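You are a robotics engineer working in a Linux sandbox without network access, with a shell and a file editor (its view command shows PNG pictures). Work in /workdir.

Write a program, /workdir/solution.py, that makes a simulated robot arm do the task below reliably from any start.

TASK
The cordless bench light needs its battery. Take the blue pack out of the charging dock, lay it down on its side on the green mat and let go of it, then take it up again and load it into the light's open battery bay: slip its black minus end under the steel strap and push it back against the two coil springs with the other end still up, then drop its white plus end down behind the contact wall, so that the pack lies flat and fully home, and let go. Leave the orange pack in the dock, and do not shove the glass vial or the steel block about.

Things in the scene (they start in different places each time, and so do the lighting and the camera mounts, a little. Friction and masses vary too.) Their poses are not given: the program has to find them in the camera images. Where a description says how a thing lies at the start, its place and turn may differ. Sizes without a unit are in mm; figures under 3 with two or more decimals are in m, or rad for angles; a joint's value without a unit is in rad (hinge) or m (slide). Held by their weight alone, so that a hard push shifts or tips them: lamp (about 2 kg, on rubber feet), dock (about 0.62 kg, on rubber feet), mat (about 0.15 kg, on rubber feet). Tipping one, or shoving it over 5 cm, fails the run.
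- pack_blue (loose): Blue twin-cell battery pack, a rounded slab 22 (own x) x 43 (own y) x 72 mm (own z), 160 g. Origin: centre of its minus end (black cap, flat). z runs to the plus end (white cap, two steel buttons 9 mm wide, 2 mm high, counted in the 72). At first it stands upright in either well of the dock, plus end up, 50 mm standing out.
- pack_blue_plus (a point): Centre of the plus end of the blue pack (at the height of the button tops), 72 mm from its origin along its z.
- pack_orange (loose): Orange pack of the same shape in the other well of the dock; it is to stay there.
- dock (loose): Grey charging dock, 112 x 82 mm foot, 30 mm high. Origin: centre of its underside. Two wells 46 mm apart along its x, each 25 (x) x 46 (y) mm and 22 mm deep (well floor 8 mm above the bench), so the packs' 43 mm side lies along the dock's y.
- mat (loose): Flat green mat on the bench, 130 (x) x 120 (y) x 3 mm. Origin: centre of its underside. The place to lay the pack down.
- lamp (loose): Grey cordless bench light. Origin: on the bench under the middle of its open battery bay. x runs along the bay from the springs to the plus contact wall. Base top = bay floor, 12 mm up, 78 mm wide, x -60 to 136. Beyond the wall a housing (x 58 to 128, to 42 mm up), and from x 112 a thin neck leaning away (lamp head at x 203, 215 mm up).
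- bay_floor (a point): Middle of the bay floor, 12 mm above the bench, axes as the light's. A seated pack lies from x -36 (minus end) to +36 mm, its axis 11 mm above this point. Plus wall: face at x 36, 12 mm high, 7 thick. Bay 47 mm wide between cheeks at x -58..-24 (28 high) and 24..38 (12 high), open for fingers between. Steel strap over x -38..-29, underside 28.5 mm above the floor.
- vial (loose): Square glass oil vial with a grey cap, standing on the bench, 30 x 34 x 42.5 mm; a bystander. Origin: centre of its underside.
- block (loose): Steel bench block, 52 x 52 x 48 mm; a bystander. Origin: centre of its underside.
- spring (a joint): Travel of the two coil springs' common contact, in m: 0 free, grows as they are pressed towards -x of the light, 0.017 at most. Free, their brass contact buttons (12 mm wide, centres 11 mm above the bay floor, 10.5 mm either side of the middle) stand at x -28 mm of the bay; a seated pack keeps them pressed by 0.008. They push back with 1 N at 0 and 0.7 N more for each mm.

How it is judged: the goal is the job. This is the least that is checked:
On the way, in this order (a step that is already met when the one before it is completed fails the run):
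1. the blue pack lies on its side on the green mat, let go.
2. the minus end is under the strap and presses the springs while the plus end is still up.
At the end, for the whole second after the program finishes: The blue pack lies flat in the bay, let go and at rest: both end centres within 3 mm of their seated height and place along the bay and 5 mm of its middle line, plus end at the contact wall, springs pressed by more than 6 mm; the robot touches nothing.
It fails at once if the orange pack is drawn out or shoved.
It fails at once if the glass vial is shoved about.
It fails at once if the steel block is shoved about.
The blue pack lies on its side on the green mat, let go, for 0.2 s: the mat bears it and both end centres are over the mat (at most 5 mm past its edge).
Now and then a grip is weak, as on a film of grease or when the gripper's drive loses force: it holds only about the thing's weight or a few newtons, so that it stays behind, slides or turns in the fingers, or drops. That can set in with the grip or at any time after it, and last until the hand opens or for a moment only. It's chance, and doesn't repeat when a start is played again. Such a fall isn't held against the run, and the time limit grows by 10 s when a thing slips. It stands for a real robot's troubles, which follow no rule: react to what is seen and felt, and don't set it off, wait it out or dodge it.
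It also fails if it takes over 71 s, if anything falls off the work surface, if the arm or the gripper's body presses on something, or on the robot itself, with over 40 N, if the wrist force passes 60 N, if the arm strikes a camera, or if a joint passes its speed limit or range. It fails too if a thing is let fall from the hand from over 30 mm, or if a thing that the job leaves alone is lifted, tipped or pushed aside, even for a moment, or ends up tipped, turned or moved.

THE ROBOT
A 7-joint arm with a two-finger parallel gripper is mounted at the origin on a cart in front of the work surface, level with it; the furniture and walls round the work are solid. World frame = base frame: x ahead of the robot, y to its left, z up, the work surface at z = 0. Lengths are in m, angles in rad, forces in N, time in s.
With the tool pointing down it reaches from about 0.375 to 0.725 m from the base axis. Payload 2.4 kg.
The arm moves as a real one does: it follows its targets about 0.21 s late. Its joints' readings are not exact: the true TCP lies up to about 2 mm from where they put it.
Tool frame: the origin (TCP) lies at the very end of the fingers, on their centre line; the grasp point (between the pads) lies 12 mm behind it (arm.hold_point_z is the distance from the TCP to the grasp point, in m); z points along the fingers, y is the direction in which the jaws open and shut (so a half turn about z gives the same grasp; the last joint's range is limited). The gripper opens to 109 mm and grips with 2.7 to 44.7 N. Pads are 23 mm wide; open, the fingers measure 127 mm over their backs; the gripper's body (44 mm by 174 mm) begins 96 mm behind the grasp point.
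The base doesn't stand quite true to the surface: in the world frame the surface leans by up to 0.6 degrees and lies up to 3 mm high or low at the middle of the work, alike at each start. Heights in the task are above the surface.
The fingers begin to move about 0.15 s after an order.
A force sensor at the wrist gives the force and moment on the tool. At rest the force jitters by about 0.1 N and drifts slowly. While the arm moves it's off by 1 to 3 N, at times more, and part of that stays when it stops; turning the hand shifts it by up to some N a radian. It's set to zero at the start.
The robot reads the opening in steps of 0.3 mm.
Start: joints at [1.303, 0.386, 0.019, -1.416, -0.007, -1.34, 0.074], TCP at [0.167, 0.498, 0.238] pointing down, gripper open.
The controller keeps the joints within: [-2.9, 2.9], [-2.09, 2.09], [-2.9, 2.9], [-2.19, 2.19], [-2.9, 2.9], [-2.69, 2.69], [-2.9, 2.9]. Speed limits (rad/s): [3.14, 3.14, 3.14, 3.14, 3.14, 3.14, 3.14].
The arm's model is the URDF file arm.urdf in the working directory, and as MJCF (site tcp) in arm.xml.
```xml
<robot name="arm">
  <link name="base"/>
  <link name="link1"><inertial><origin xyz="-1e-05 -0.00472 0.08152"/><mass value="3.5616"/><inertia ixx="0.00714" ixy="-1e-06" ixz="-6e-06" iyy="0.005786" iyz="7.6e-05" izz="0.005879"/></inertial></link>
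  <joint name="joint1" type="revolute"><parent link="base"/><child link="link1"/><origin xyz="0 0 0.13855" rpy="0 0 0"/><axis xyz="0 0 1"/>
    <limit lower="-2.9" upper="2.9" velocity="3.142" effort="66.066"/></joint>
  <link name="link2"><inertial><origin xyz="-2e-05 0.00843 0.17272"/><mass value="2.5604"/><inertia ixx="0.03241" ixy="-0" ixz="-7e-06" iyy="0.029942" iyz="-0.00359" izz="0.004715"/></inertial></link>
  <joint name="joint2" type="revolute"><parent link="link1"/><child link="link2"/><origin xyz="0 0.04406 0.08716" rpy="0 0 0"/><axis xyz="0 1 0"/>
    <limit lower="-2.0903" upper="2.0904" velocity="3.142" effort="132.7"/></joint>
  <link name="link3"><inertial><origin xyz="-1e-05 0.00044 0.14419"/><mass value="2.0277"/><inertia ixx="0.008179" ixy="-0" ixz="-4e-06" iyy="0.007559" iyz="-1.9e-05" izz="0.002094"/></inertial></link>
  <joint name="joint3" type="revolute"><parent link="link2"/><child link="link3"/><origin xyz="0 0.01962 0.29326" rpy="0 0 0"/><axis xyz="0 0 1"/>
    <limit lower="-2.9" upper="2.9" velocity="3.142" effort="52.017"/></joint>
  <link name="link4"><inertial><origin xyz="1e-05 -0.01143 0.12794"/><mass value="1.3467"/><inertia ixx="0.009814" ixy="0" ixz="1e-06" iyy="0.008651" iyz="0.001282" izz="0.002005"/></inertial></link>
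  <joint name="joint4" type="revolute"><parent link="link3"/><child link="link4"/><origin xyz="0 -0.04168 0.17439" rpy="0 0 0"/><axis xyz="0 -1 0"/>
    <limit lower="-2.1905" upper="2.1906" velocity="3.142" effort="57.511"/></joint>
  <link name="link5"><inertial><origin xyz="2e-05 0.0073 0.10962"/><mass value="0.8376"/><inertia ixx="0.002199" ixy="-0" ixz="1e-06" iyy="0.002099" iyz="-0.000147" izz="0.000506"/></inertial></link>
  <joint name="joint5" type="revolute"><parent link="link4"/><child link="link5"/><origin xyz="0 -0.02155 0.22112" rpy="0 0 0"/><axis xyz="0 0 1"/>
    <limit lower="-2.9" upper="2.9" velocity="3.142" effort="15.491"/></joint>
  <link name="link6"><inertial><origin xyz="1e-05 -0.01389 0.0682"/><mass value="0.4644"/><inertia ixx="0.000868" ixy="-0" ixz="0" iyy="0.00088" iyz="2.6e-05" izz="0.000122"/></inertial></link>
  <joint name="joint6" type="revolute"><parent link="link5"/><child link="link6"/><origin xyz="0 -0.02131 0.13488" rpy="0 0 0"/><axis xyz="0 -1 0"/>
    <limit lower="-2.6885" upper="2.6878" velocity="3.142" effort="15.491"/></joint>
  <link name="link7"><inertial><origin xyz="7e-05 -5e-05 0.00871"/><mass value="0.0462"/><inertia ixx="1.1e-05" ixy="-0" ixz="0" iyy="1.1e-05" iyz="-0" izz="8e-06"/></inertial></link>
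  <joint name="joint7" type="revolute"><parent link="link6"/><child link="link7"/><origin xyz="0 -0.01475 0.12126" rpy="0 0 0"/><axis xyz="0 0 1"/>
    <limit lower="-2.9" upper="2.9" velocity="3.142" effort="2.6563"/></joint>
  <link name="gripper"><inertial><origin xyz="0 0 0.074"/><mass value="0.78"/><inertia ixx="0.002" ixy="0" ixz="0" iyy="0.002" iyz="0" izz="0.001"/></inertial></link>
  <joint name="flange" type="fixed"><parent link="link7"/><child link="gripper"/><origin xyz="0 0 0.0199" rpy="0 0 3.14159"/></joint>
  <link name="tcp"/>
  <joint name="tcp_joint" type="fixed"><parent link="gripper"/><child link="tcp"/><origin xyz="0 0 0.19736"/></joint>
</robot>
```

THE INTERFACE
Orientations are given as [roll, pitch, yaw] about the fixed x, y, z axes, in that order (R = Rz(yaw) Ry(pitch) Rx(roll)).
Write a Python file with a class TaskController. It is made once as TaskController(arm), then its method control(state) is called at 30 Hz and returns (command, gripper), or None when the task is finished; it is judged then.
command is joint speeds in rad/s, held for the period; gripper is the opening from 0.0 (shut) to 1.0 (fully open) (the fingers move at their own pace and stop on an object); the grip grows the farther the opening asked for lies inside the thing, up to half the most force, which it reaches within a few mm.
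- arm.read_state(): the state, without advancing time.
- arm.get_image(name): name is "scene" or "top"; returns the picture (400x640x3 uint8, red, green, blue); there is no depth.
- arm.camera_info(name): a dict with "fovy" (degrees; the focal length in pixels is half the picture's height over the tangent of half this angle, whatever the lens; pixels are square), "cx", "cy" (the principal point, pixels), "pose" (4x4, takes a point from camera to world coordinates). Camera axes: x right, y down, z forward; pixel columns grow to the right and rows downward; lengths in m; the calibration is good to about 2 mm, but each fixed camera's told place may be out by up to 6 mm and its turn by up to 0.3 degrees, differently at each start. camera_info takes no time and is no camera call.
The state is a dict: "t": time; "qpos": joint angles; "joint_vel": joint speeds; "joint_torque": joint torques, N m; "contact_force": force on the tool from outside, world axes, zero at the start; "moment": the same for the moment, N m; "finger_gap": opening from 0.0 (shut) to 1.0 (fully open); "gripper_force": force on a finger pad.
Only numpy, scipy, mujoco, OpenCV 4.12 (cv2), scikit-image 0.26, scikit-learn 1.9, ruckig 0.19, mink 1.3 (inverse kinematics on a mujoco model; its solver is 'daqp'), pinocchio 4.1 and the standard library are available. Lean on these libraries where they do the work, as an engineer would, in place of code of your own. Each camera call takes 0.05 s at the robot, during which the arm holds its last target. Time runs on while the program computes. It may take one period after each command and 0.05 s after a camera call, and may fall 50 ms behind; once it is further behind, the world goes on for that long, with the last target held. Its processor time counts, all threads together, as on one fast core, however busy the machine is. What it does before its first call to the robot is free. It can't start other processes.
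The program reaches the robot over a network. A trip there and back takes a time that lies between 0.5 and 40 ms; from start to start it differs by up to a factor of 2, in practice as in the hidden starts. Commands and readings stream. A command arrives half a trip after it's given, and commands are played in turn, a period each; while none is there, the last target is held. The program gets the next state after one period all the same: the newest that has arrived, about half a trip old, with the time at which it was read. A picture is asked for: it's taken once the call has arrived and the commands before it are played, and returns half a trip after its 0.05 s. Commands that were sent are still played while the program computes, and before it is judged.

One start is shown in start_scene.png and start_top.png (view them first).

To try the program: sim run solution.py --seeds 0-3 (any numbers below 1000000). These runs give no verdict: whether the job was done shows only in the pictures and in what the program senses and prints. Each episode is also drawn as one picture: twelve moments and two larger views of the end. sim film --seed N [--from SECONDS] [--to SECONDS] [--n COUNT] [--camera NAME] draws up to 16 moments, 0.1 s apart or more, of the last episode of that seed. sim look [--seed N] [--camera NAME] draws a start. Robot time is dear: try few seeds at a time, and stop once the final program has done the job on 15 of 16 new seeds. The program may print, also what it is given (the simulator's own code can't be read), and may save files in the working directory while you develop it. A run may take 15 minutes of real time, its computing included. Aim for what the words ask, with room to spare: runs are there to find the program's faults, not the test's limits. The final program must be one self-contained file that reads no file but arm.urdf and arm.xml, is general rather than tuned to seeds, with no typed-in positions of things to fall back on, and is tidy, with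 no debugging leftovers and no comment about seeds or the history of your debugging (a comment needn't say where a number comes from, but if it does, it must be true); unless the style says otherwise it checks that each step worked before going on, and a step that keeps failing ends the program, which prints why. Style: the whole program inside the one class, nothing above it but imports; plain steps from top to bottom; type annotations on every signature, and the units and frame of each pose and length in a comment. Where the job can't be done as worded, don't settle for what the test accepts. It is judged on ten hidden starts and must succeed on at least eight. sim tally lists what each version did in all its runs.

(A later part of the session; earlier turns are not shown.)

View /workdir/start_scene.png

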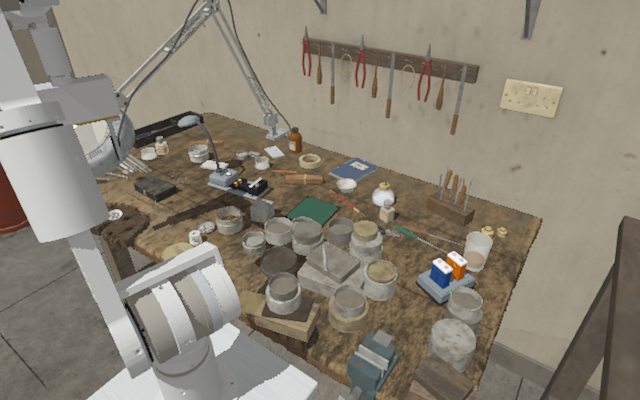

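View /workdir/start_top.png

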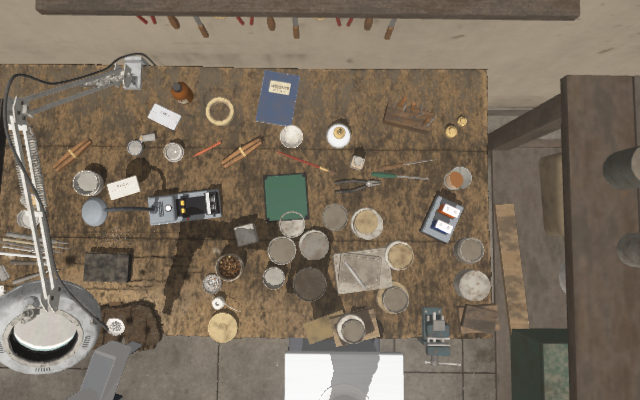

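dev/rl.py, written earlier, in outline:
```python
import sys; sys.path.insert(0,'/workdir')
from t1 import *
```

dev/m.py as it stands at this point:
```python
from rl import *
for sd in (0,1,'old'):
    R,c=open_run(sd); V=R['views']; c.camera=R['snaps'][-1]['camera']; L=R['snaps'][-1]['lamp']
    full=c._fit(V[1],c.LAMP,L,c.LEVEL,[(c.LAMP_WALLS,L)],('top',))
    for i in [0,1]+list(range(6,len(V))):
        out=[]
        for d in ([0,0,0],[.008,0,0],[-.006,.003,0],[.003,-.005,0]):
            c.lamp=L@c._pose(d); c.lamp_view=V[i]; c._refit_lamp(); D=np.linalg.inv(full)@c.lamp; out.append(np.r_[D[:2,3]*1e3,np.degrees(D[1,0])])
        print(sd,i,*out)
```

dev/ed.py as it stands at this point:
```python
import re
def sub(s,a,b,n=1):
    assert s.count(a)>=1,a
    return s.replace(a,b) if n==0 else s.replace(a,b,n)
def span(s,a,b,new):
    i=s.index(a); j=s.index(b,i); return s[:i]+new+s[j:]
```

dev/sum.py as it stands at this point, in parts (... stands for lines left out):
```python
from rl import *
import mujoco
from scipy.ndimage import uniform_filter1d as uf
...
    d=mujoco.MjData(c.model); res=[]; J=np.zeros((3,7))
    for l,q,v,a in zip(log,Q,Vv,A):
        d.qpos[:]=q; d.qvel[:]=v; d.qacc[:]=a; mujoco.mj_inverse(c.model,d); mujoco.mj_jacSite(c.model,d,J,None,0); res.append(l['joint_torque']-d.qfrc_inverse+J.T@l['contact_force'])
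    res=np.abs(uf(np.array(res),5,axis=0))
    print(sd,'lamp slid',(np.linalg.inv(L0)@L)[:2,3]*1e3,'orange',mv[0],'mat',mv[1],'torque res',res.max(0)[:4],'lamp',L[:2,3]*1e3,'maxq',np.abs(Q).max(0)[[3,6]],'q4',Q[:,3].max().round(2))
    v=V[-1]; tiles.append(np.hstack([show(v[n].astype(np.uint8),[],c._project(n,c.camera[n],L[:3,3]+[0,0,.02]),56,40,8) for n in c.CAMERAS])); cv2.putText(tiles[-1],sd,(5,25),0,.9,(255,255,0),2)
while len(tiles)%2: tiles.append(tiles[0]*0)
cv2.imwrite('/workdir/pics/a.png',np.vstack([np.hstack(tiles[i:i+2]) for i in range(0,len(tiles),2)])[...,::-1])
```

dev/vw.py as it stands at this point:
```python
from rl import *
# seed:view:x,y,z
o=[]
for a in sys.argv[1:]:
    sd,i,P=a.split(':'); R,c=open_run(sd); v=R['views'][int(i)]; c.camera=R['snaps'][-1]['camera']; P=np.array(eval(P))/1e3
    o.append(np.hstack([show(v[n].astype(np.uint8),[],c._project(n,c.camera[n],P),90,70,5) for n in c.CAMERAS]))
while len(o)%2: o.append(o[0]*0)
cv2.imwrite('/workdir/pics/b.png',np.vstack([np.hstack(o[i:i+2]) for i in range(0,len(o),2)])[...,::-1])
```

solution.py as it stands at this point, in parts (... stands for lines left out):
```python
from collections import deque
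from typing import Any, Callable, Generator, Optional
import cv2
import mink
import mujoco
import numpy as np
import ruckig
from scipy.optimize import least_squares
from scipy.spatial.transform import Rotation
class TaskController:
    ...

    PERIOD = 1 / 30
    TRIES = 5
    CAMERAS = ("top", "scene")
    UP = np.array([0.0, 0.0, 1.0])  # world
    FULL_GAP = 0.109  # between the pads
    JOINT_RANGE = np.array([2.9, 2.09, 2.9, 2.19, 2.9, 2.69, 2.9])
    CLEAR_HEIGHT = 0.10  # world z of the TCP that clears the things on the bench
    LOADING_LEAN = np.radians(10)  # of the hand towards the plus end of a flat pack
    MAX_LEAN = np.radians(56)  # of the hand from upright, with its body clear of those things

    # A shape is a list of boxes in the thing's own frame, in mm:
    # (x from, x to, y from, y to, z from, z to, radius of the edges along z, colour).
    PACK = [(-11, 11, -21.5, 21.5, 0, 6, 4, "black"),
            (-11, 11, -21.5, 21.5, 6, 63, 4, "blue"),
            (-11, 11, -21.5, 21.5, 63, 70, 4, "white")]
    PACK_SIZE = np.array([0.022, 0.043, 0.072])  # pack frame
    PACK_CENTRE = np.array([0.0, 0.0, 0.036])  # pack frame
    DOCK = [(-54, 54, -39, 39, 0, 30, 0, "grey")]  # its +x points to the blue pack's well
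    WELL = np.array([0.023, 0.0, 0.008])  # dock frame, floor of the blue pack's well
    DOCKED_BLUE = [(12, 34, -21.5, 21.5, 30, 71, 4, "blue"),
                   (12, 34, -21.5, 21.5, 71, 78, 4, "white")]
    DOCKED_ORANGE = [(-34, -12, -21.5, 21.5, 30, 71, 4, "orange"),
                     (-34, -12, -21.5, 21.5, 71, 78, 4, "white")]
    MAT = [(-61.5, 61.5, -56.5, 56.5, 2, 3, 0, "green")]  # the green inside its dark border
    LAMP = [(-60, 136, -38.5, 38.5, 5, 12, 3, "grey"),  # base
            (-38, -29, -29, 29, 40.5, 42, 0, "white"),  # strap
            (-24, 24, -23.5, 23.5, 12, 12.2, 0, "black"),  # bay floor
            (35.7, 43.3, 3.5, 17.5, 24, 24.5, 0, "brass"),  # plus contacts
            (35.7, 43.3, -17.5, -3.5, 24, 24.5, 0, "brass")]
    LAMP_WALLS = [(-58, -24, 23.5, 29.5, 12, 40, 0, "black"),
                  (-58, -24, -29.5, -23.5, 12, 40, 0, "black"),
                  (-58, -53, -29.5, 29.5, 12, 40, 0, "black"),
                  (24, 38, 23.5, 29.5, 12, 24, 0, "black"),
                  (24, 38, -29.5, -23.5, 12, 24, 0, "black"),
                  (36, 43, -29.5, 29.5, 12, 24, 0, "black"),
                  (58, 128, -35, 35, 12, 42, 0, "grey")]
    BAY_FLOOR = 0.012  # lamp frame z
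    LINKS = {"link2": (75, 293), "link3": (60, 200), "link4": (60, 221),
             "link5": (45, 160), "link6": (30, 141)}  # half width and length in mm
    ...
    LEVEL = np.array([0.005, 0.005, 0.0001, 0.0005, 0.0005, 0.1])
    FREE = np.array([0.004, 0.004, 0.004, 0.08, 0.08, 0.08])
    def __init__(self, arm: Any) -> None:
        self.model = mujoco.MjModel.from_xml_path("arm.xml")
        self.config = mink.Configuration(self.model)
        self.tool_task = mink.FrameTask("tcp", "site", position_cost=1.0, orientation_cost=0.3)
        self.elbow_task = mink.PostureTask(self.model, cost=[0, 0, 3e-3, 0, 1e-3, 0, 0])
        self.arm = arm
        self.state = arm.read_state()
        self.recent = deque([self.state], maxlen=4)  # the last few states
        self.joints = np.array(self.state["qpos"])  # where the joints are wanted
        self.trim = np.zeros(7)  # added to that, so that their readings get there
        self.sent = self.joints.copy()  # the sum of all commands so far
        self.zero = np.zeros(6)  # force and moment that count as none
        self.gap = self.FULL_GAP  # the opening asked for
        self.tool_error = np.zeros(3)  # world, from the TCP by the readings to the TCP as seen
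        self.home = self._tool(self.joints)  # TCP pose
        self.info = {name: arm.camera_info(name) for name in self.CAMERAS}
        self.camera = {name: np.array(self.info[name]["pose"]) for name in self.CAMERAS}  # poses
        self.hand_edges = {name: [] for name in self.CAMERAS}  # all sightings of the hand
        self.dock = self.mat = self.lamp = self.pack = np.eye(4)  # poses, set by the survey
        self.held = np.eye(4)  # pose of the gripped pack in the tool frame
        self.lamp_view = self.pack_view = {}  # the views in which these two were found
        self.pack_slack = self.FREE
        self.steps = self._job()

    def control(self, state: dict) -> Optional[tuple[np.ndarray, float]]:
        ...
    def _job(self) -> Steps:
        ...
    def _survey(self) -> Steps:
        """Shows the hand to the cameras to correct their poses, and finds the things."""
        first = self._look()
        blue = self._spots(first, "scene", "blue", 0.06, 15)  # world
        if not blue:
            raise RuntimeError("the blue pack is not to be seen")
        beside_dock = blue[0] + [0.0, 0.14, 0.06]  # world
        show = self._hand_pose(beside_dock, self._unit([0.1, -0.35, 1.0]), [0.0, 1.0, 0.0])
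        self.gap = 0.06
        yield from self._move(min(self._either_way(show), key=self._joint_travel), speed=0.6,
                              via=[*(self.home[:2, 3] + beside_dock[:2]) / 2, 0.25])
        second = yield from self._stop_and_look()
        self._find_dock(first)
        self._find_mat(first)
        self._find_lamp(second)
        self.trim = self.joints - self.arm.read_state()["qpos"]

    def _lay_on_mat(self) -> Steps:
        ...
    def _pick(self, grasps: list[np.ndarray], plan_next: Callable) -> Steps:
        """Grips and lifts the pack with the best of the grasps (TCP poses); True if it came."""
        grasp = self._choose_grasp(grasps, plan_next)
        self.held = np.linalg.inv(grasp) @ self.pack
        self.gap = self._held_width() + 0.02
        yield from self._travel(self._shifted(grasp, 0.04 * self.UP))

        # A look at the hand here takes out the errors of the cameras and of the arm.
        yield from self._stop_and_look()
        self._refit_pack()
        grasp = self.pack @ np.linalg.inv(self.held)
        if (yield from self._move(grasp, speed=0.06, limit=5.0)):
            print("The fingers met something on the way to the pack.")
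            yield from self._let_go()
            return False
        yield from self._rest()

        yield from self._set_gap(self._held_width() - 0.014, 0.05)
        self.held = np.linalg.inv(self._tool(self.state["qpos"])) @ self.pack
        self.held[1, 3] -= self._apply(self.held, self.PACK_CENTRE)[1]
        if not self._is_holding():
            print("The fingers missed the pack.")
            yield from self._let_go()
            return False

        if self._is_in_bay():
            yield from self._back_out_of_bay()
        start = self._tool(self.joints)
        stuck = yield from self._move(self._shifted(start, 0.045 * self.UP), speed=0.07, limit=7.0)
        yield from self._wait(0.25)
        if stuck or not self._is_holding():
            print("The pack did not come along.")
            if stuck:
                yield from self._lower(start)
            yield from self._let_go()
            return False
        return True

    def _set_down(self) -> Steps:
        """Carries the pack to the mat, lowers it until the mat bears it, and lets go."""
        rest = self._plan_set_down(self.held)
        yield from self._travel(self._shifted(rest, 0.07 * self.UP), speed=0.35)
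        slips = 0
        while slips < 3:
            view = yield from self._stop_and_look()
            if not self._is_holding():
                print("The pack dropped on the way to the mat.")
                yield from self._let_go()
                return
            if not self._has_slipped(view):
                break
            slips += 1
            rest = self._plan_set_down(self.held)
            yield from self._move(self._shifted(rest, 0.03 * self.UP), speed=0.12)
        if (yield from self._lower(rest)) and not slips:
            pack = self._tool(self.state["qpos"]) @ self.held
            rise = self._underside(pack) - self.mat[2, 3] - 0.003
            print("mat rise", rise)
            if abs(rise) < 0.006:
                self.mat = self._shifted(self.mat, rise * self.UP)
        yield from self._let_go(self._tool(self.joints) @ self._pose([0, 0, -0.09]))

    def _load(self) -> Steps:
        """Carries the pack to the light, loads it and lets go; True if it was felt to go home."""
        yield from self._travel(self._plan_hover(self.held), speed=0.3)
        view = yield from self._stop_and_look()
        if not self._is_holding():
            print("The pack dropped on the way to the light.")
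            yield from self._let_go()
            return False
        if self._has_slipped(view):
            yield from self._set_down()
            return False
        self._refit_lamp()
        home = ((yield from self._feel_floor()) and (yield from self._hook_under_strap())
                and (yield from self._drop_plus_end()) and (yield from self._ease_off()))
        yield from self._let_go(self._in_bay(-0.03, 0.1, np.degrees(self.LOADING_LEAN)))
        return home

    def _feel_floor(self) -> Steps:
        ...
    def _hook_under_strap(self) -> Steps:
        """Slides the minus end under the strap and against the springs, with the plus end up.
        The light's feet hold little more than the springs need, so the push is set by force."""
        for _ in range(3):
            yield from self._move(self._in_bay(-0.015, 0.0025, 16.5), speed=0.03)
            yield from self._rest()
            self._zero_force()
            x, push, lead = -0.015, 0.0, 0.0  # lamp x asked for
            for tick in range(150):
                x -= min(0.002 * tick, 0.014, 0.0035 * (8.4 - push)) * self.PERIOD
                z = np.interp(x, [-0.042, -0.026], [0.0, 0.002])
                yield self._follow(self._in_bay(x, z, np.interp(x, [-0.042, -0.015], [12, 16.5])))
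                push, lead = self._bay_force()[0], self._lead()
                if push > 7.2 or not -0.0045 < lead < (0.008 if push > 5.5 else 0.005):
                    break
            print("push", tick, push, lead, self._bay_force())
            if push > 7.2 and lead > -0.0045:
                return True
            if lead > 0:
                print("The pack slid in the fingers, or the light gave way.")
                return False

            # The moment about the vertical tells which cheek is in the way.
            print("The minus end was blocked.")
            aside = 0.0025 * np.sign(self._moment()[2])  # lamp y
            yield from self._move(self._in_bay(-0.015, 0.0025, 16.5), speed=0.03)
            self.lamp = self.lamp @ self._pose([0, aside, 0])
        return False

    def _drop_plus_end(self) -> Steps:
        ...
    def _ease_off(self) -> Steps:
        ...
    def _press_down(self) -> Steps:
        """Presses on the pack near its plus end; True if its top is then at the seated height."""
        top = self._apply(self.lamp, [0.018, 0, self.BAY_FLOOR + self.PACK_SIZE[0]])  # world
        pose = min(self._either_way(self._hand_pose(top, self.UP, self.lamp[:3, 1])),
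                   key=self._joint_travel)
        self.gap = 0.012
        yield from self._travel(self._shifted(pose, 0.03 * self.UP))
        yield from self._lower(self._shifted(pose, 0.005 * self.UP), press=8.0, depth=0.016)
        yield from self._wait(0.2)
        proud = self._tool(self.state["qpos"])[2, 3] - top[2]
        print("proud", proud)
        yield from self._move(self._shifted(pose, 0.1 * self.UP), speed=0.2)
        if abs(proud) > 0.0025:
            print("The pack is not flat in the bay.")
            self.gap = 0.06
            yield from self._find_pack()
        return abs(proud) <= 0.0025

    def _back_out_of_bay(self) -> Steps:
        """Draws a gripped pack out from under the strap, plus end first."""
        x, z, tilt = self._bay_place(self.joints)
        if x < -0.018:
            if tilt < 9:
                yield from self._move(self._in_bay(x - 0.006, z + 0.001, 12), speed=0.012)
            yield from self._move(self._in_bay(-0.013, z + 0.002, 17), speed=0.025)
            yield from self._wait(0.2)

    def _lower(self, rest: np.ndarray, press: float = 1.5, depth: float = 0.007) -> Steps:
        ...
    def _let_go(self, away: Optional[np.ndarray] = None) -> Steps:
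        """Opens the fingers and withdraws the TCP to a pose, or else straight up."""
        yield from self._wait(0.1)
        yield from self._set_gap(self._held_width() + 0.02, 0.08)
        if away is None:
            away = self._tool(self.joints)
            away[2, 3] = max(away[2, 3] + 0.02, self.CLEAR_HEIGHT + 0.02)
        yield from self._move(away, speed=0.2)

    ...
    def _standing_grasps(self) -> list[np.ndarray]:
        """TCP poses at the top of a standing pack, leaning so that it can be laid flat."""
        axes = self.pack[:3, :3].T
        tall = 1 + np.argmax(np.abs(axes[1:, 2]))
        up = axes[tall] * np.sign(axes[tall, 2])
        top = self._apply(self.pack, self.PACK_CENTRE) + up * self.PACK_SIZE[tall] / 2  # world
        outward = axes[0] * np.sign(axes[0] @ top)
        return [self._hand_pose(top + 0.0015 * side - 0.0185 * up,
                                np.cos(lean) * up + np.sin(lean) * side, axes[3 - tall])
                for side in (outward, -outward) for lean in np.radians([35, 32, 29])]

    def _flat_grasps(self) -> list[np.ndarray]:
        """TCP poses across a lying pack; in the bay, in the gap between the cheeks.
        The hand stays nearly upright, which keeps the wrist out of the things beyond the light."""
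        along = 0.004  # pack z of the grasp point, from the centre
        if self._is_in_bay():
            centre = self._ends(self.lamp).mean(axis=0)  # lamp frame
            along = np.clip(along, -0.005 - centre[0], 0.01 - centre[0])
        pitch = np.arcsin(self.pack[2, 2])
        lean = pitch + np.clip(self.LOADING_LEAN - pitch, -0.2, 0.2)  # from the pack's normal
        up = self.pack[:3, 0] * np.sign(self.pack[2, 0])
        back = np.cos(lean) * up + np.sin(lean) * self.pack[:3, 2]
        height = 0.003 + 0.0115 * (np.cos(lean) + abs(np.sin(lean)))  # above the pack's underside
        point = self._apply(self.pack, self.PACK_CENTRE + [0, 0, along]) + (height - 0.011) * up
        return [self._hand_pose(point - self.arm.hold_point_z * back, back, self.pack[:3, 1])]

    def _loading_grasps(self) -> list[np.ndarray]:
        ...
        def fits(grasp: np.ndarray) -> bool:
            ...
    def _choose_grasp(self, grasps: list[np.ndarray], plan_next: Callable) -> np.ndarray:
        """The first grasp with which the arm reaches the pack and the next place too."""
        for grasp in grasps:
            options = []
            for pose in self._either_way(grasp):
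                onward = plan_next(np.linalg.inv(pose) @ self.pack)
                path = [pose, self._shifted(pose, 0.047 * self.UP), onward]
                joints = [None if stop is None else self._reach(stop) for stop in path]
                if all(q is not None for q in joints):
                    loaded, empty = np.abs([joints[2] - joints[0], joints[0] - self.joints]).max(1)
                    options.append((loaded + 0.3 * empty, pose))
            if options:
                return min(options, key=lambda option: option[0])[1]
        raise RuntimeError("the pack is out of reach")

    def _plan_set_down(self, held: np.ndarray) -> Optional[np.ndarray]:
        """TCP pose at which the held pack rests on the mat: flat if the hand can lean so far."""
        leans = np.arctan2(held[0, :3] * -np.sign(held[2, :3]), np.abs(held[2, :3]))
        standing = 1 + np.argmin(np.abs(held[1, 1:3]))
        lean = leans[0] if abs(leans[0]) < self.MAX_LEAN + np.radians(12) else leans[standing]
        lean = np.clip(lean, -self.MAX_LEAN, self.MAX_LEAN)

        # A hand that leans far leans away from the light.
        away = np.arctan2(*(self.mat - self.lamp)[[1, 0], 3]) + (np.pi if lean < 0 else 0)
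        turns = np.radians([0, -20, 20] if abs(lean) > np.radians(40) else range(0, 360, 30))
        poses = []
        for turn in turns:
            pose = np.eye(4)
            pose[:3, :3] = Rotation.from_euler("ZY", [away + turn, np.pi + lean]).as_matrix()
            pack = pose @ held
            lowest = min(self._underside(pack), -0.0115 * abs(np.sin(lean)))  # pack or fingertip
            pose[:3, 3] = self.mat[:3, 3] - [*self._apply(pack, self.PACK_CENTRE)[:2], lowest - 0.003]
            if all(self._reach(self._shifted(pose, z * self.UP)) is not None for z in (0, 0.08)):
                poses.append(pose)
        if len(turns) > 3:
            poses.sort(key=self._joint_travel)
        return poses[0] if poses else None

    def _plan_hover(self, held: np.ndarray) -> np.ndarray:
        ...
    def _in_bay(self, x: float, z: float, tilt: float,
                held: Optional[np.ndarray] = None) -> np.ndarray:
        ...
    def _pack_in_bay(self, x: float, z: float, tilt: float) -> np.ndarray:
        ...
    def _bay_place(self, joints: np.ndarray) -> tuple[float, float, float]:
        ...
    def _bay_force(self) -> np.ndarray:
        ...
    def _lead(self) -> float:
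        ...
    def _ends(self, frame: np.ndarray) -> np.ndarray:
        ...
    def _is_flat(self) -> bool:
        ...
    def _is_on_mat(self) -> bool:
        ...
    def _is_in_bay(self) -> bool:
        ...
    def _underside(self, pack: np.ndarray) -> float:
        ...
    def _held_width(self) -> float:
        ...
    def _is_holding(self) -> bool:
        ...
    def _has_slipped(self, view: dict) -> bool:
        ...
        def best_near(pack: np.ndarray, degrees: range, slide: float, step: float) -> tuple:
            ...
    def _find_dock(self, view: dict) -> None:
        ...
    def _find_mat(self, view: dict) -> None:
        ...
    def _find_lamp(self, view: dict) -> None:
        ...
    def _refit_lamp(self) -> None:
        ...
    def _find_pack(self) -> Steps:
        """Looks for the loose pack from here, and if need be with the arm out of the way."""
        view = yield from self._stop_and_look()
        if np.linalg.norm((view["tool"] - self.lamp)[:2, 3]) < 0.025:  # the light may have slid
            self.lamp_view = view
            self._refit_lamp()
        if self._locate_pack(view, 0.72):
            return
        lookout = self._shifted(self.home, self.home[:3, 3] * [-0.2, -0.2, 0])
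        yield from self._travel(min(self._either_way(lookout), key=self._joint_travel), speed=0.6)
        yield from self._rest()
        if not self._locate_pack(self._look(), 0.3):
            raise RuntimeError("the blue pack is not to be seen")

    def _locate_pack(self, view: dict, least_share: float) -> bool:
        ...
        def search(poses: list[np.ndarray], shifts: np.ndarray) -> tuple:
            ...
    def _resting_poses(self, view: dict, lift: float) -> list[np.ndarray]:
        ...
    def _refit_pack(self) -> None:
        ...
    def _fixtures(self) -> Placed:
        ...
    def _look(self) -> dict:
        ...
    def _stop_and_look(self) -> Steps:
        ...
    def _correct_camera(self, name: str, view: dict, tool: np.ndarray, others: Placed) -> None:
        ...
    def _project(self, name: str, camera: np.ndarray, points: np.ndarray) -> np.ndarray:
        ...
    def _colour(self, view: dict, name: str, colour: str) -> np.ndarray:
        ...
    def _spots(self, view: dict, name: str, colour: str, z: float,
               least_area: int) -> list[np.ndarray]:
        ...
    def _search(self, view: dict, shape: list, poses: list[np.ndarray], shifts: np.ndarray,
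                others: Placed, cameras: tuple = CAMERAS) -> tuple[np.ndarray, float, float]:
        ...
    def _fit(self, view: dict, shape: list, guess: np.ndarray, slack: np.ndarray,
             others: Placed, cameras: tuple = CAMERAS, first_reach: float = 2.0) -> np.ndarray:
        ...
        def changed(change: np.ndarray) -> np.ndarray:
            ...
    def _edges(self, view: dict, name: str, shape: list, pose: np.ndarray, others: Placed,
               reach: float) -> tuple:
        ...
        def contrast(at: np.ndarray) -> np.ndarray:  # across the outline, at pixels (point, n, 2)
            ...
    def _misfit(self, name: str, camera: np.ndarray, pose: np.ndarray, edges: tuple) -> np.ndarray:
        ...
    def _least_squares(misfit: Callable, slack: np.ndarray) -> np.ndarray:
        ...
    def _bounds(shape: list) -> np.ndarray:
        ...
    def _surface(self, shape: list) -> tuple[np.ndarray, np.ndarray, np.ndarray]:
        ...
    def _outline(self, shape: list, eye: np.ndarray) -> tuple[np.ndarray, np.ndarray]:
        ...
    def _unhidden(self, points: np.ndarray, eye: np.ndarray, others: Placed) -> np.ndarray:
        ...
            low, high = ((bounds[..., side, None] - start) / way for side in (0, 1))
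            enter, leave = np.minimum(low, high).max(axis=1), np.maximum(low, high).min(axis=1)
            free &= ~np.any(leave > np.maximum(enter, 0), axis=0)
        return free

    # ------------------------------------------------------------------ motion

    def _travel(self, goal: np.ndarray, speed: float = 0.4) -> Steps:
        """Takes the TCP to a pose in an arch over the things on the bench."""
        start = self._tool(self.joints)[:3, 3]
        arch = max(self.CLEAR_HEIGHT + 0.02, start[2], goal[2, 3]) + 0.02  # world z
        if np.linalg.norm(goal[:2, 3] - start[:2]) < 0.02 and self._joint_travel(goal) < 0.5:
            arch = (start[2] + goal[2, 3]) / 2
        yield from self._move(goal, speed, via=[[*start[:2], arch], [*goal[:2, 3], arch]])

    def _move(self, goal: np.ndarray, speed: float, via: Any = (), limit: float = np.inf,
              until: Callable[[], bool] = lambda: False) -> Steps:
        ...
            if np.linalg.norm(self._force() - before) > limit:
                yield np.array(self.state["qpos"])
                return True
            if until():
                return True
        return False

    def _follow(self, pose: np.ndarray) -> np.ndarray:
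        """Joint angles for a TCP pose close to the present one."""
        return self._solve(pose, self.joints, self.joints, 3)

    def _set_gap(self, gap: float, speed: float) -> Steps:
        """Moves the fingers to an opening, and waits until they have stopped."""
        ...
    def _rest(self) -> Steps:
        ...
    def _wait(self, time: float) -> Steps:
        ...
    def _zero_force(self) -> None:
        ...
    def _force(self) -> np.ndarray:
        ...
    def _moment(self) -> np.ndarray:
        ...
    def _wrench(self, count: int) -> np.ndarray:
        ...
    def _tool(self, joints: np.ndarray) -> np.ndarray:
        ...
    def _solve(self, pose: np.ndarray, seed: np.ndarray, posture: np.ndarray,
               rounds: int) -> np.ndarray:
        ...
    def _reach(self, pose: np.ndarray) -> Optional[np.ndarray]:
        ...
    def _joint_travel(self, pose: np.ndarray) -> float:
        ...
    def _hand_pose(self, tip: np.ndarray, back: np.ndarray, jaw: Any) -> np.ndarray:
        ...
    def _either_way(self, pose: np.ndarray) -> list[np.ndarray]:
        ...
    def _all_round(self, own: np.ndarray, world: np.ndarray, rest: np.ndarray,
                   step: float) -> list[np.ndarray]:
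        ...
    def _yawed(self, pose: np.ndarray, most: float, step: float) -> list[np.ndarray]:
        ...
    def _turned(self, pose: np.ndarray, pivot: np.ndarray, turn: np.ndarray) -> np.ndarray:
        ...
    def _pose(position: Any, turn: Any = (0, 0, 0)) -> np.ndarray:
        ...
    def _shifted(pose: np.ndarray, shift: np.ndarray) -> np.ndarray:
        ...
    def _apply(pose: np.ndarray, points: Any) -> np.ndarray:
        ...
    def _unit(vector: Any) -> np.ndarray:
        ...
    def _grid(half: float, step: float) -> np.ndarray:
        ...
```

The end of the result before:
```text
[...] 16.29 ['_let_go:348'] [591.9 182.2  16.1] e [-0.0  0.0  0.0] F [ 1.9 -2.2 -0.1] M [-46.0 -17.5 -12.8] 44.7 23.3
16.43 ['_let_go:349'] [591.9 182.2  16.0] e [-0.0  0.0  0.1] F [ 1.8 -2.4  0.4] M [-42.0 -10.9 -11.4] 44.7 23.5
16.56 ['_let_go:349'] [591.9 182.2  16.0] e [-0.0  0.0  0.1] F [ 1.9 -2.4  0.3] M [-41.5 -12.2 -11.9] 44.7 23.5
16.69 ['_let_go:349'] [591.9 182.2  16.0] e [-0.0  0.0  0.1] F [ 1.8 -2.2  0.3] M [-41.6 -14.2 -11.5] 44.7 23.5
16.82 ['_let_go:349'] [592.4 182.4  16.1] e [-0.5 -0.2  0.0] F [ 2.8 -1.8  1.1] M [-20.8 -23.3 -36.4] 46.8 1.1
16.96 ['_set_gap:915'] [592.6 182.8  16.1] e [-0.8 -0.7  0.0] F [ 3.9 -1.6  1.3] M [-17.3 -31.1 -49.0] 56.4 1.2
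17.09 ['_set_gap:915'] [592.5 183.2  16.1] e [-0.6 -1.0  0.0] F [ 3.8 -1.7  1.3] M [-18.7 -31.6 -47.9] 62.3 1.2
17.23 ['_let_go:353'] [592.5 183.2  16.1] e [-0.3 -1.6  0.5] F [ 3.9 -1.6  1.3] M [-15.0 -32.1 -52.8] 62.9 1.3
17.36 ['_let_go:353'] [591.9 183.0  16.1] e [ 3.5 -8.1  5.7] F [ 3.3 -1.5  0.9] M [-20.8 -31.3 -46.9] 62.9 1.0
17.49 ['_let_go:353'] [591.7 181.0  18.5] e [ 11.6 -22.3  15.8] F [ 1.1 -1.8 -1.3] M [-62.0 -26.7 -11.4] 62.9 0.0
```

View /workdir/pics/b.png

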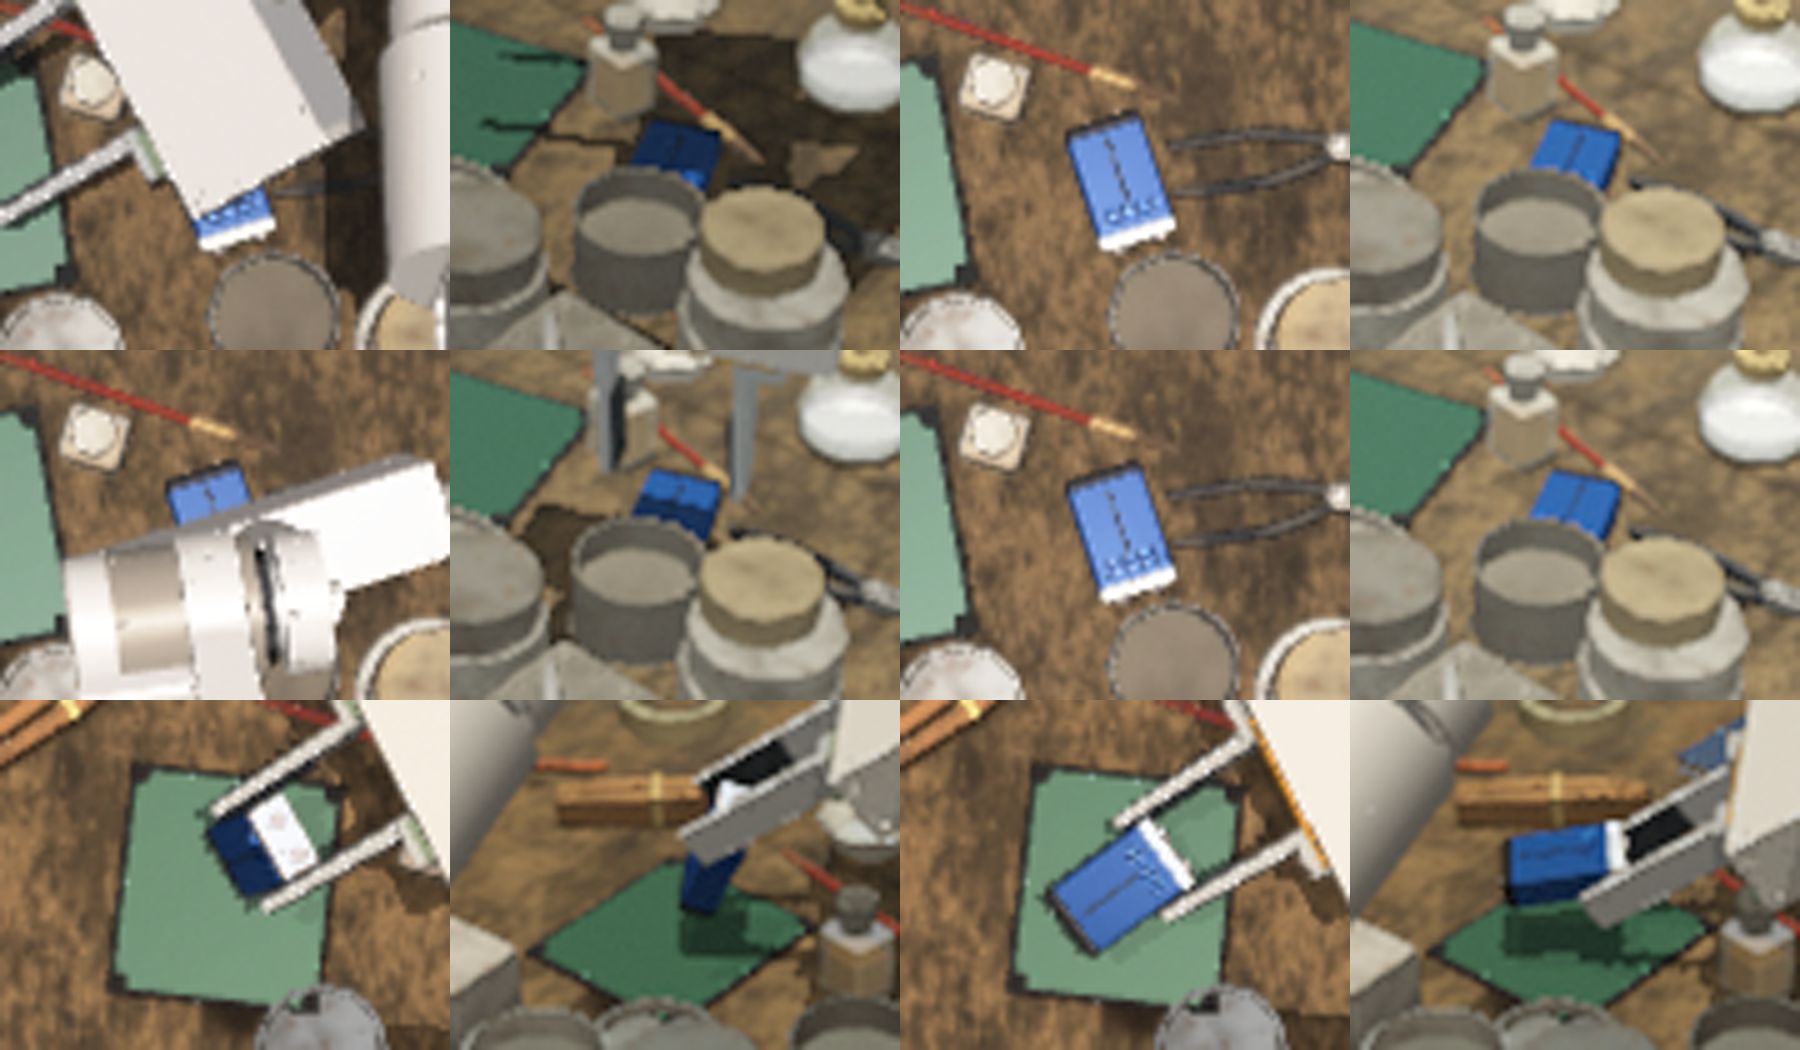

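```bash
cd /workdir; cat > dev/m.py <<'E'
from rl import *
R,c=open_run(0); cam=R['snaps'][-1]['camera']; v=R['views'][0]
def ray(n,uv):
    i=R['info'][n]; f=200/np.tan(np.radians(i['fovy'])/2); return cam[n][:3,:3]@[uv[0]-i['cx'],uv[1]-i['cy'],f]
for nm,a,b in [('lid tin',(382,218),(363,218)),('dark tin',(348,213),(337,213)),('big tin',(328,242),(304,218)),('mat tin',(305,220),(300,214)),('tin4',(295,247),(274,218)),('dock tin',(415,252),(379,260)),('stack',(376,265),(328,248)),('glass',(474,172),(477,224)),('right tin',(486,245),(466,285)),('right pot',(492,281),(454,316)),('oil lamp',(352,129),(380,170)),('bead tin',(242,264),(223,210))]:
    A,B=ray('top',a),ray('scene',b); s,r=np.linalg.lstsq(np.c_[A,-B],cam['scene'][:3,3]-cam['top'][:3,3],rcond=None)[:2]; print(nm,(cam['top'][:3,3]+A*s[0])*1e3,np.sqrt(r)*1e3)
# plane sweep height map
xs,ys=np.meshgrid(np.arange(.85,.28,-.002),np.arange(.55,-.42,-.002),indexing='ij'); o=[]
for z in (.003,.05,.08,.10):
    P=np.stack([xs,ys,0*xs+z],-1); ims=[cv2.remap(v[n],c._project(n,cam[n],P).astype(np.float32),None,cv2.INTER_LINEAR) for n in c.CAMERAS]
    im=cv2.resize(np.stack([ims[0].mean(2),ims[1].mean(2)*1.1,ims[1].mean(2)*1.1],-1).clip(0,255).astype(np.uint8),None,fx=2,fy=2); cv2.putText(im,str(z),(5,25),0,.9,(255,255,0),2); o.append(im)
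cv2.imwrite('pics/a.png',np.vstack([np.hstack(o[:2]),np.hstack(o[2:])])[...,::-1])
E
python dev/m.py
```

View /workdir/pics/a.png

```text
lid tin [499.3 -54.4  80.2] [0.9]
dark tin [512.4  30.3  51.6] [0.8]
big tin [437.3  82.7  65.2] [2.0]
mat tin [494.1 142.8  13.7] [4.0]
tin4 [423.0 168.2  39.0] [0.4]
dock tin [ 412.5 -142.2   58.1] [0.6]
stack [379.7 -39.7  71.5] [9.6]
glass [ 618.7 -292.2   78.5] [2.3]
right tin [ 431.6 -323.5   65.8] [3.7]
right pot [ 341.2 -333.4   75.9] [2.6]
oil lamp [731.2  20.9  66.6] [4.8]
bead tin [378.3 306.1  39.9] [2.6]
```

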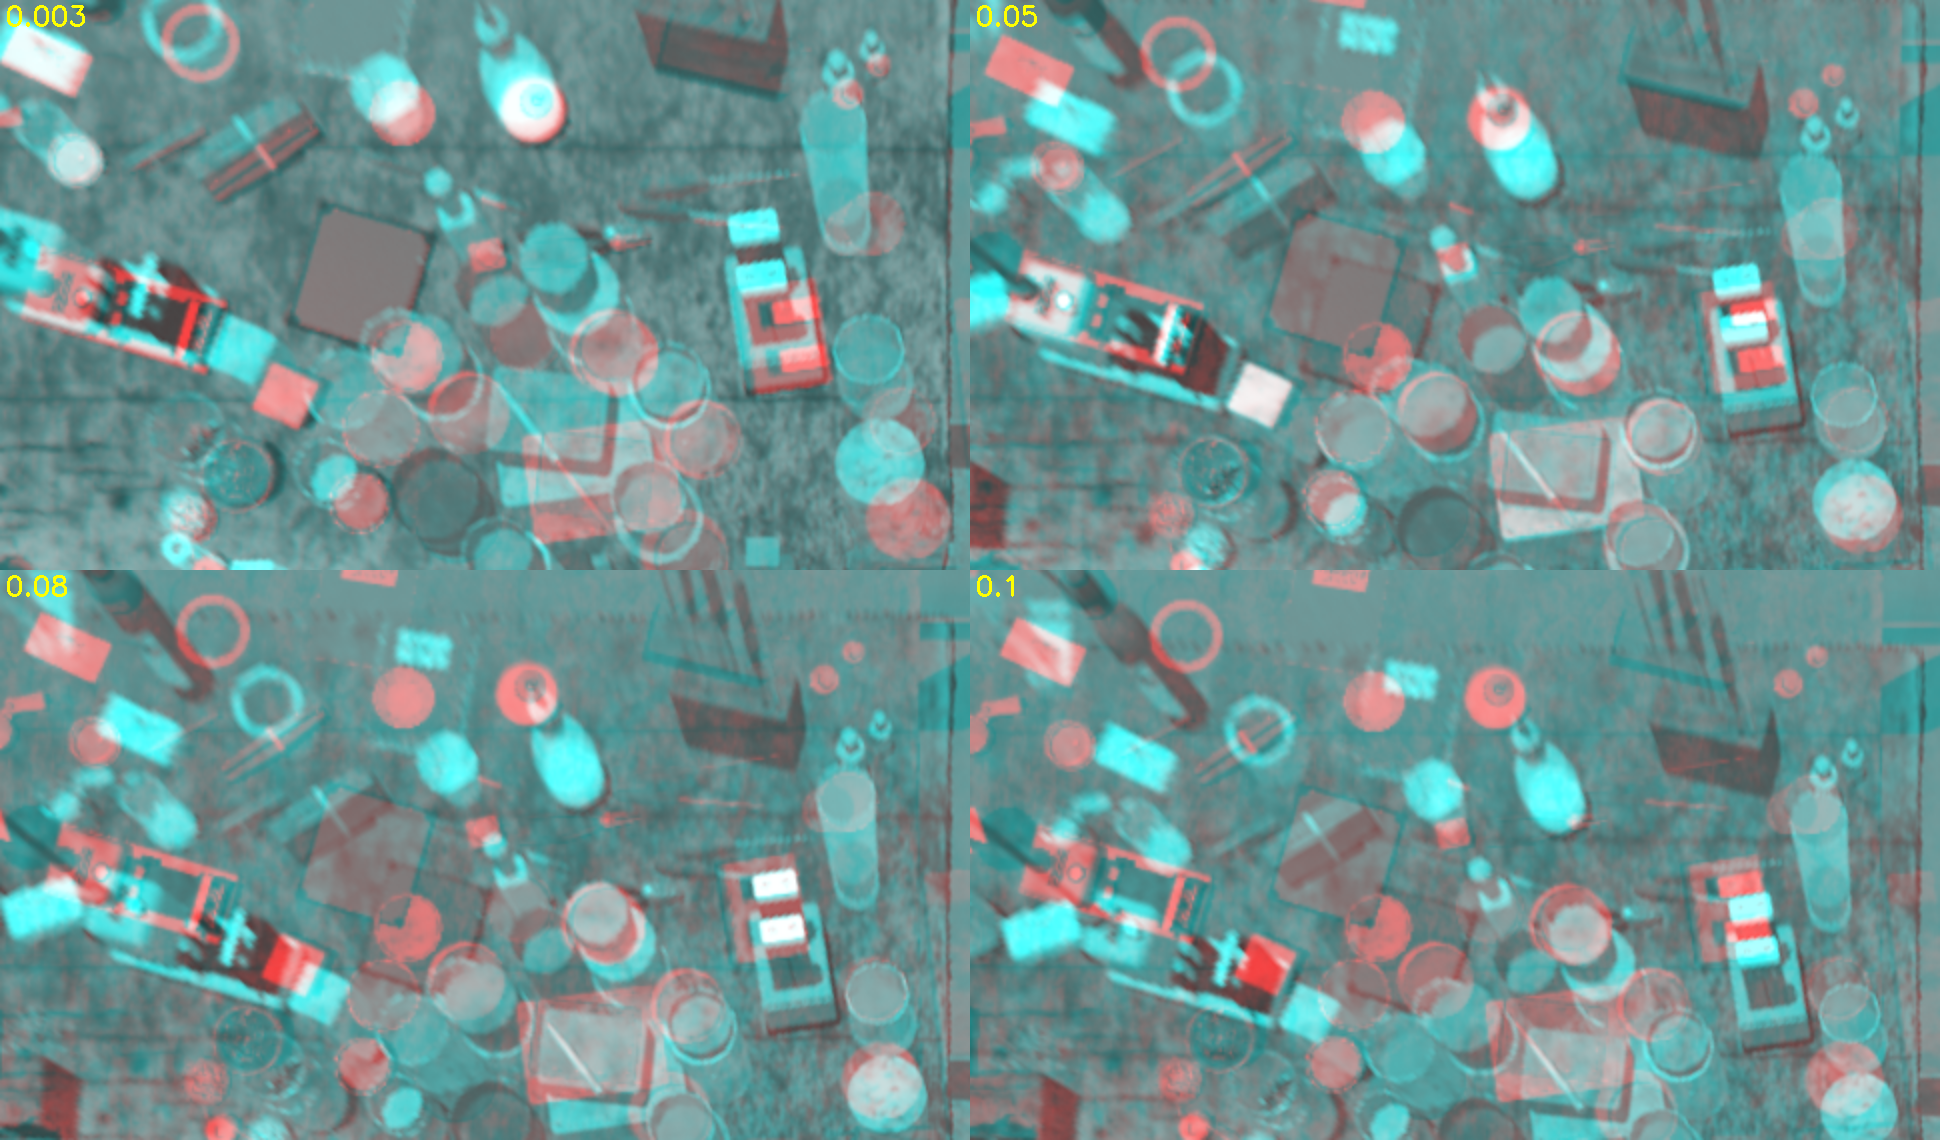

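```bash
cd /workdir; cat > dev/e4.py <<'E'
from ed import *
s=open('solution.py').read()
s=span(s,'    def _travel','    def _follow','''    def _move(self, goal: np.ndarray, speed: float, height: float = 0.0, limit: float = np.inf,
              until: Callable[[], bool] = lambda: False) -> Steps:
        """Takes the TCP to a pose: up to a height (world z) if it is lower, across, and down.
        Returns True if it stops short: once until holds, or on a knock, when the force changes
        by more than limit."""
        first, last = self.joints, self._reach(goal)
        if last is None:
            raise RuntimeError("the arm cannot reach where it has to go")
        start = self._tool(first)
        corners = [start, self._raised(start, height), self._raised(goal, height), goal]
        legs = np.diff([corner[:3, 3] for corner in corners], axis=0)  # world
        up, across, down = np.linalg.norm(legs, axis=1)
        timings = [self._timing(up, 0, 0.25),
                   self._timing(across, np.abs(last - first).max(), speed),
                   self._timing(down, 0, 0.25)]
        begins = [0.0, 0.6 * timings[0].duration]  # the legs overlap, which rounds the corners
        begins.append(begins[1] + max(0.0, timings[1].duration - 0.45 * timings[2].duration))
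        duration = max(begin + timing.duration for begin, timing in zip(begins, timings))

        before = self._force()
        for tick in range(1, int(duration / self.PERIOD) + 2):
            shares = [timing.at_time(np.clip(tick * self.PERIOD - begin, 0, timing.duration))[0][0]
                      for begin, timing in zip(begins, timings)]
            blend = first + shares[1] * (last - first)
            pose = self._tool(blend)
            pose[:3, 3] = start[:3, 3] + shares @ legs
            yield self._solve(pose, self.joints, blend, 4)
            if np.linalg.norm(self._force() - before) > limit:
                yield np.array(self.state["qpos"])
                return True
            if until():
                return True
        return False

    @staticmethod
    def _timing(length: float, swing: float, speed: float) -> ruckig.Trajectory:
        """A smooth run from 0 to 1 for a stretch of some length on which a joint turns by swing."""
        request, timing = ruckig.InputParameter(1), ruckig.Trajectory(1)
        length, swing = length + 1e-6, swing + 1e-6
        request.target_position = [1.0 if length > 1e-5 or swing > 1e-5 else 0.0]
        request.max_velocity = [min(speed / length, 2.3 / swing, 2.5)]
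        request.max_acceleration = [min(0.9 / length, 4.5 / swing, 4 * request.max_velocity[0])]
        request.max_jerk = [6 * request.max_acceleration[0]]
        ruckig.Ruckig(1).calculate(request, timing)
        return timing

    def _raised(self, pose: np.ndarray, height: float) -> np.ndarray:
        """A TCP pose raised to at least a height (world z), and drawn in to stay in reach."""
        inward = -self._unit(pose[:3, 3] * [1, 1, 0])
        return self._shifted(pose, max(0.0, height - pose[2, 3]) * (self.UP + 0.2 * inward))

''')
s=sub(s,'''    CLEAR_HEIGHT = 0.10  # world z of the TCP that clears the things on the bench
''','''    CLEAR_HEIGHT = 0.125  # world z above the tins, jars and tools that crowd the bench
    LOW_HEIGHT = 0.08  # world z above the light's base and the steel block
''')
s=sub(s,'np.radians(56)  # of the hand from upright, with its body clear of those things','np.radians(52)  # of the hand from upright, with its body clear of the vial')
s=span(s,'''        beside_dock = blue[0]''','        second =','''        beside_dock = [blue[0][0], blue[0][1] + 0.14, self.CLEAR_HEIGHT + 0.01]  # world
        show = self._hand_pose(beside_dock, self._unit([0.1, -0.35, 1.0]), [0.0, 1.0, 0.0])
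        self.gap = 0.06
        yield from self._move(min(self._either_way(show), key=self._joint_travel), speed=0.6)
''')
s=sub(s,'''        yield from self._travel(self._shifted(grasp, 0.04 * self.UP))
''','''        yield from self._move(self._shifted(grasp, 0.04 * self.UP), 0.4, self.CLEAR_HEIGHT)
''')
s=span(s,'''        if self._is_in_bay():
            yield from self._back_out''','        yield from self._wait(0.25)','''        if self._is_in_bay():
            yield from self._back_out_of_bay()
        start = self._tool(self.joints)
        most = 14.0 if self._is_flat() else 6.5  # the pull at which the dock would come up too
        stuck = yield from self._move(self._shifted(start, 0.045 * self.UP), speed=0.07,
                                      until=lambda: self._force()[2] < -most)
''')
s=sub(s,'''        yield from self._rest()

        yield from self._set_gap(self._held_width() - 0.014''','''        yield from self._rest()
        self._zero_force()

        yield from self._set_gap(self._held_width() - 0.014''')
s=sub(s,'''        yield from self._wait(0.25)
        if stuck or''','''        yield from self._wait(0.15)
        if stuck or''')
s=sub(s,'''            print("The fingers met something on the way to the pack.")
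''','''            print("The fingers met something on the way to the pack.")
            self.obstructed += 1
''')
s=sub(s,'''        self.pack_slack = self.FREE
''','''        self.pack_slack = self.FREE
        self.obstructed = 0  # how often something was in the fingers' way since the last pick
''')
s=sub(s,'''            yield from self._let_go()
            return False
        return True
''','''            yield from self._let_go()
            return False
        self.obstructed = 0
        return True
''')
s=sub(s,'''        along = 0.004  # pack z of the grasp point, from the centre
''','''        along = (0.004, 0.02, -0.018)[self.obstructed % 3]  # pack z, from centre to grasp point
''')
s=span(s,'''        rest = self._plan_set_down(self.held)
        yield from self._travel''','        if (yield from self._lower(rest))','''        for slips in range(4):
            rest = self._plan_set_down(self.held)
            if rest is None:
                raise RuntimeError("the hand cannot set the pack down as it holds it")
            tool = self._tool(self.joints)
            hanging = max(0.0, tool[2, 3] - self._underside(tool @ self.held))
            yield from self._move(self._shifted(rest, 0.06 * self.UP), 0.35,
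                                  self.CLEAR_HEIGHT + hanging if slips == 0 else 0.0)
            view = yield from self._stop_and_look()
            if not self._is_holding():
                print("The pack dropped on the way to the mat.")
                yield from self._let_go()
                return
            if slips == 3 or not self._has_slipped(view):
                break
''')
s=sub(s,'''        yield from self._travel(self._plan_hover(self.held), speed=0.3)
''','''        near = self._is_on_mat() or self._is_in_bay()
        yield from self._move(self._plan_hover(self.held), 0.3,
                              self.LOW_HEIGHT if near else self.CLEAR_HEIGHT + 0.01)
''')
s=sub(s,'yield from self._travel(self._shifted(pose, 0.03 * self.UP))','yield from self._move(self._shifted(pose, 0.04 * self.UP), speed=0.2)')
s=sub(s,'max(away[2, 3] + 0.02, self.CLEAR_HEIGHT + 0.02)','max(away[2, 3] + 0.01, self.CLEAR_HEIGHT)')
s=sub(s,'''yield from self._travel(min(self._either_way(lookout), key=self._joint_travel), speed=0.6)''','''yield from self._move(min(self._either_way(lookout), key=self._joint_travel), 0.6,
                              self.CLEAR_HEIGHT)''')
s=sub(s,'''                path = [pose, self._shifted(pose, 0.047 * self.UP), onward]
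''','''                lifted = self._raised(self._shifted(pose, 0.045 * self.UP), pose[2, 3] + 0.11)
                path = [pose, lifted, onward]
''')
s=sub(s,'np.radians([35, 32, 29])','np.radians([35, 32, 29, 26])')
s=sub(s,'self.MAX_LEAN + np.radians(12)','self.MAX_LEAN + np.radians(14)')
s=sub(s,'''        # A hand that leans far leans away from the light.
''','''        # A hand that leans far leans away from the light, and keeps its body near the mat.
''')
s=sub(s,'''lowest - 0.003]
''','''lowest - 0.003]
            pose[:2, 3] += 0.022 * pose[:2, 2]
''')
s=sub(s,'''            yield from self._move(self._in_bay(x - 0.006, z + 0.001, 12), speed=0.012)''','''            yield from self._move(self._in_bay(x - 0.006, z + 0.001, 12), speed=0.006)''')
open('solution.py','w').write(s)
E
python dev/e4.py; cat > dev/path.py <<'E'
from rl import *
# offline: carry path for logged and extreme docks
R,c=open_run(2); last=R['views'][-1]; c.mat,c.lamp=last['mat'],last['lamp']
for x,y,yaw in [(.48,-.17,0),(.5,-.25,17),(.53,-.17,-17),(.575,-.21,-17),(.58,-.25,-17),(.58,-.25,17),(.46,-.17,17)]:
    c.pack=c._pose([x,y,.011],[0,0,np.radians(yaw)]); c.joints=np.array([0,.7,0,-1.3,0,-1.1,0])
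    g=c._choose_grasp(c._standing_grasps(),c._plan_set_down); c.held=np.linalg.inv(g)@c.pack; c.joints=c._reach(c._shifted(g,.045*c.UP))
    rest=c._plan_set_down(c.held); T=c._tool(c.joints); Q=[c.joints]; low=9; org=9
    for q in c._move(c._shifted(rest,.06*c.UP),.35,c.CLEAR_HEIGHT+T[2,3]-c._underside(T@c.held)):
        c.joints=q; Q.append(q); P=c._tool(q)@c.held
        if -.125<P[1,3]<.03: low=min(low,c._underside(P))
    Q=np.array(Q); V=np.diff(Q,axis=0)*30
    print(x,y,yaw,'lean',np.degrees(np.arccos(-g[2,2])).round(),'dur',len(Q)/30,'low',round(low,3),'q4',Q[:,3].max().round(2),'vmax',abs(V).max(0),'amax',abs(np.diff(V,axis=0)).max()*30//1,'err',abs(Q[-1]-c._reach(c._shifted(rest,.06*c.UP))).max().round(3))
def ray(n,uv):
    i=R['info'][n]; f=200/np.tan(np.radians(i['fovy'])/2); return cam[n][:3,:3]@[uv[0]-i['cx'],uv[1]-i['cy'],f]
cam=last['camera']; c.camera=cam; v=R['views'][0]; 
P=cam['top'][:3,3]+ray('top',(326.3,172.5))*(.05-cam['top'][2,3])/ray('top',(326.3,172.5))[2]; print(P)
uv=c._project('scene',cam['scene'],np.array([[P[0],P[1],.0035+z] for z in (0,.02,.0425,.05,.06,.07)]))
cv2.imwrite('pics/b.png',show(v['scene'].astype(np.uint8),uv,uv[2],40,40,14)[...,::-1])
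E
python dev/path.py
```

View /workdir/pics/b.png

```text
0.48 -0.17 0 lean 35.0 dur 2.6333333333333333 low 0.12 q4 -1.04 vmax [0.1 0.4 0.1 0.4 0.9 0.6 1.9] amax 4.0 err 0.0
0.5 -0.25 17 lean 35.0 dur 2.8 low 0.12 q4 -0.97 vmax [0.1 0.4 0.1 0.5 0.9 0.5 1.3] amax 3.0 err 0.0
0.53 -0.17 -17 lean 35.0 dur 2.7 low 0.12 q4 -0.72 vmax [0.2 0.4 0.1 0.6 0.8 0.6 2.1] amax 4.0 err 0.0
0.575 -0.21 -17 lean 32.0 dur 2.7333333333333334 low 0.12 q4 -0.32 vmax [0.2 0.5 0.1 1.0 0.7 0.6 1.9] amax 4.0 err 0.0
0.58 -0.25 -17 lean 26.0 dur 2.8 low 0.12 q4 -0.41 vmax [0.2 0.4 0.1 0.9 0.7 0.5 1.7] amax 4.0 err 0.0
0.58 -0.25 17 lean 35.0 dur 2.8 low 0.12 q4 -0.41 vmax [0.1 0.4 0.1 0.8 0.9 0.7 1.3] amax 3.0 err 0.0
0.46 -0.17 17 lean 35.0 dur 2.6 low 0.12 q4 -1.12 vmax [0.1 0.4 0.1 0.4 1.0 0.5 1.7] amax 4.0 err 0.0
[0.6 0.1 0.1]
```

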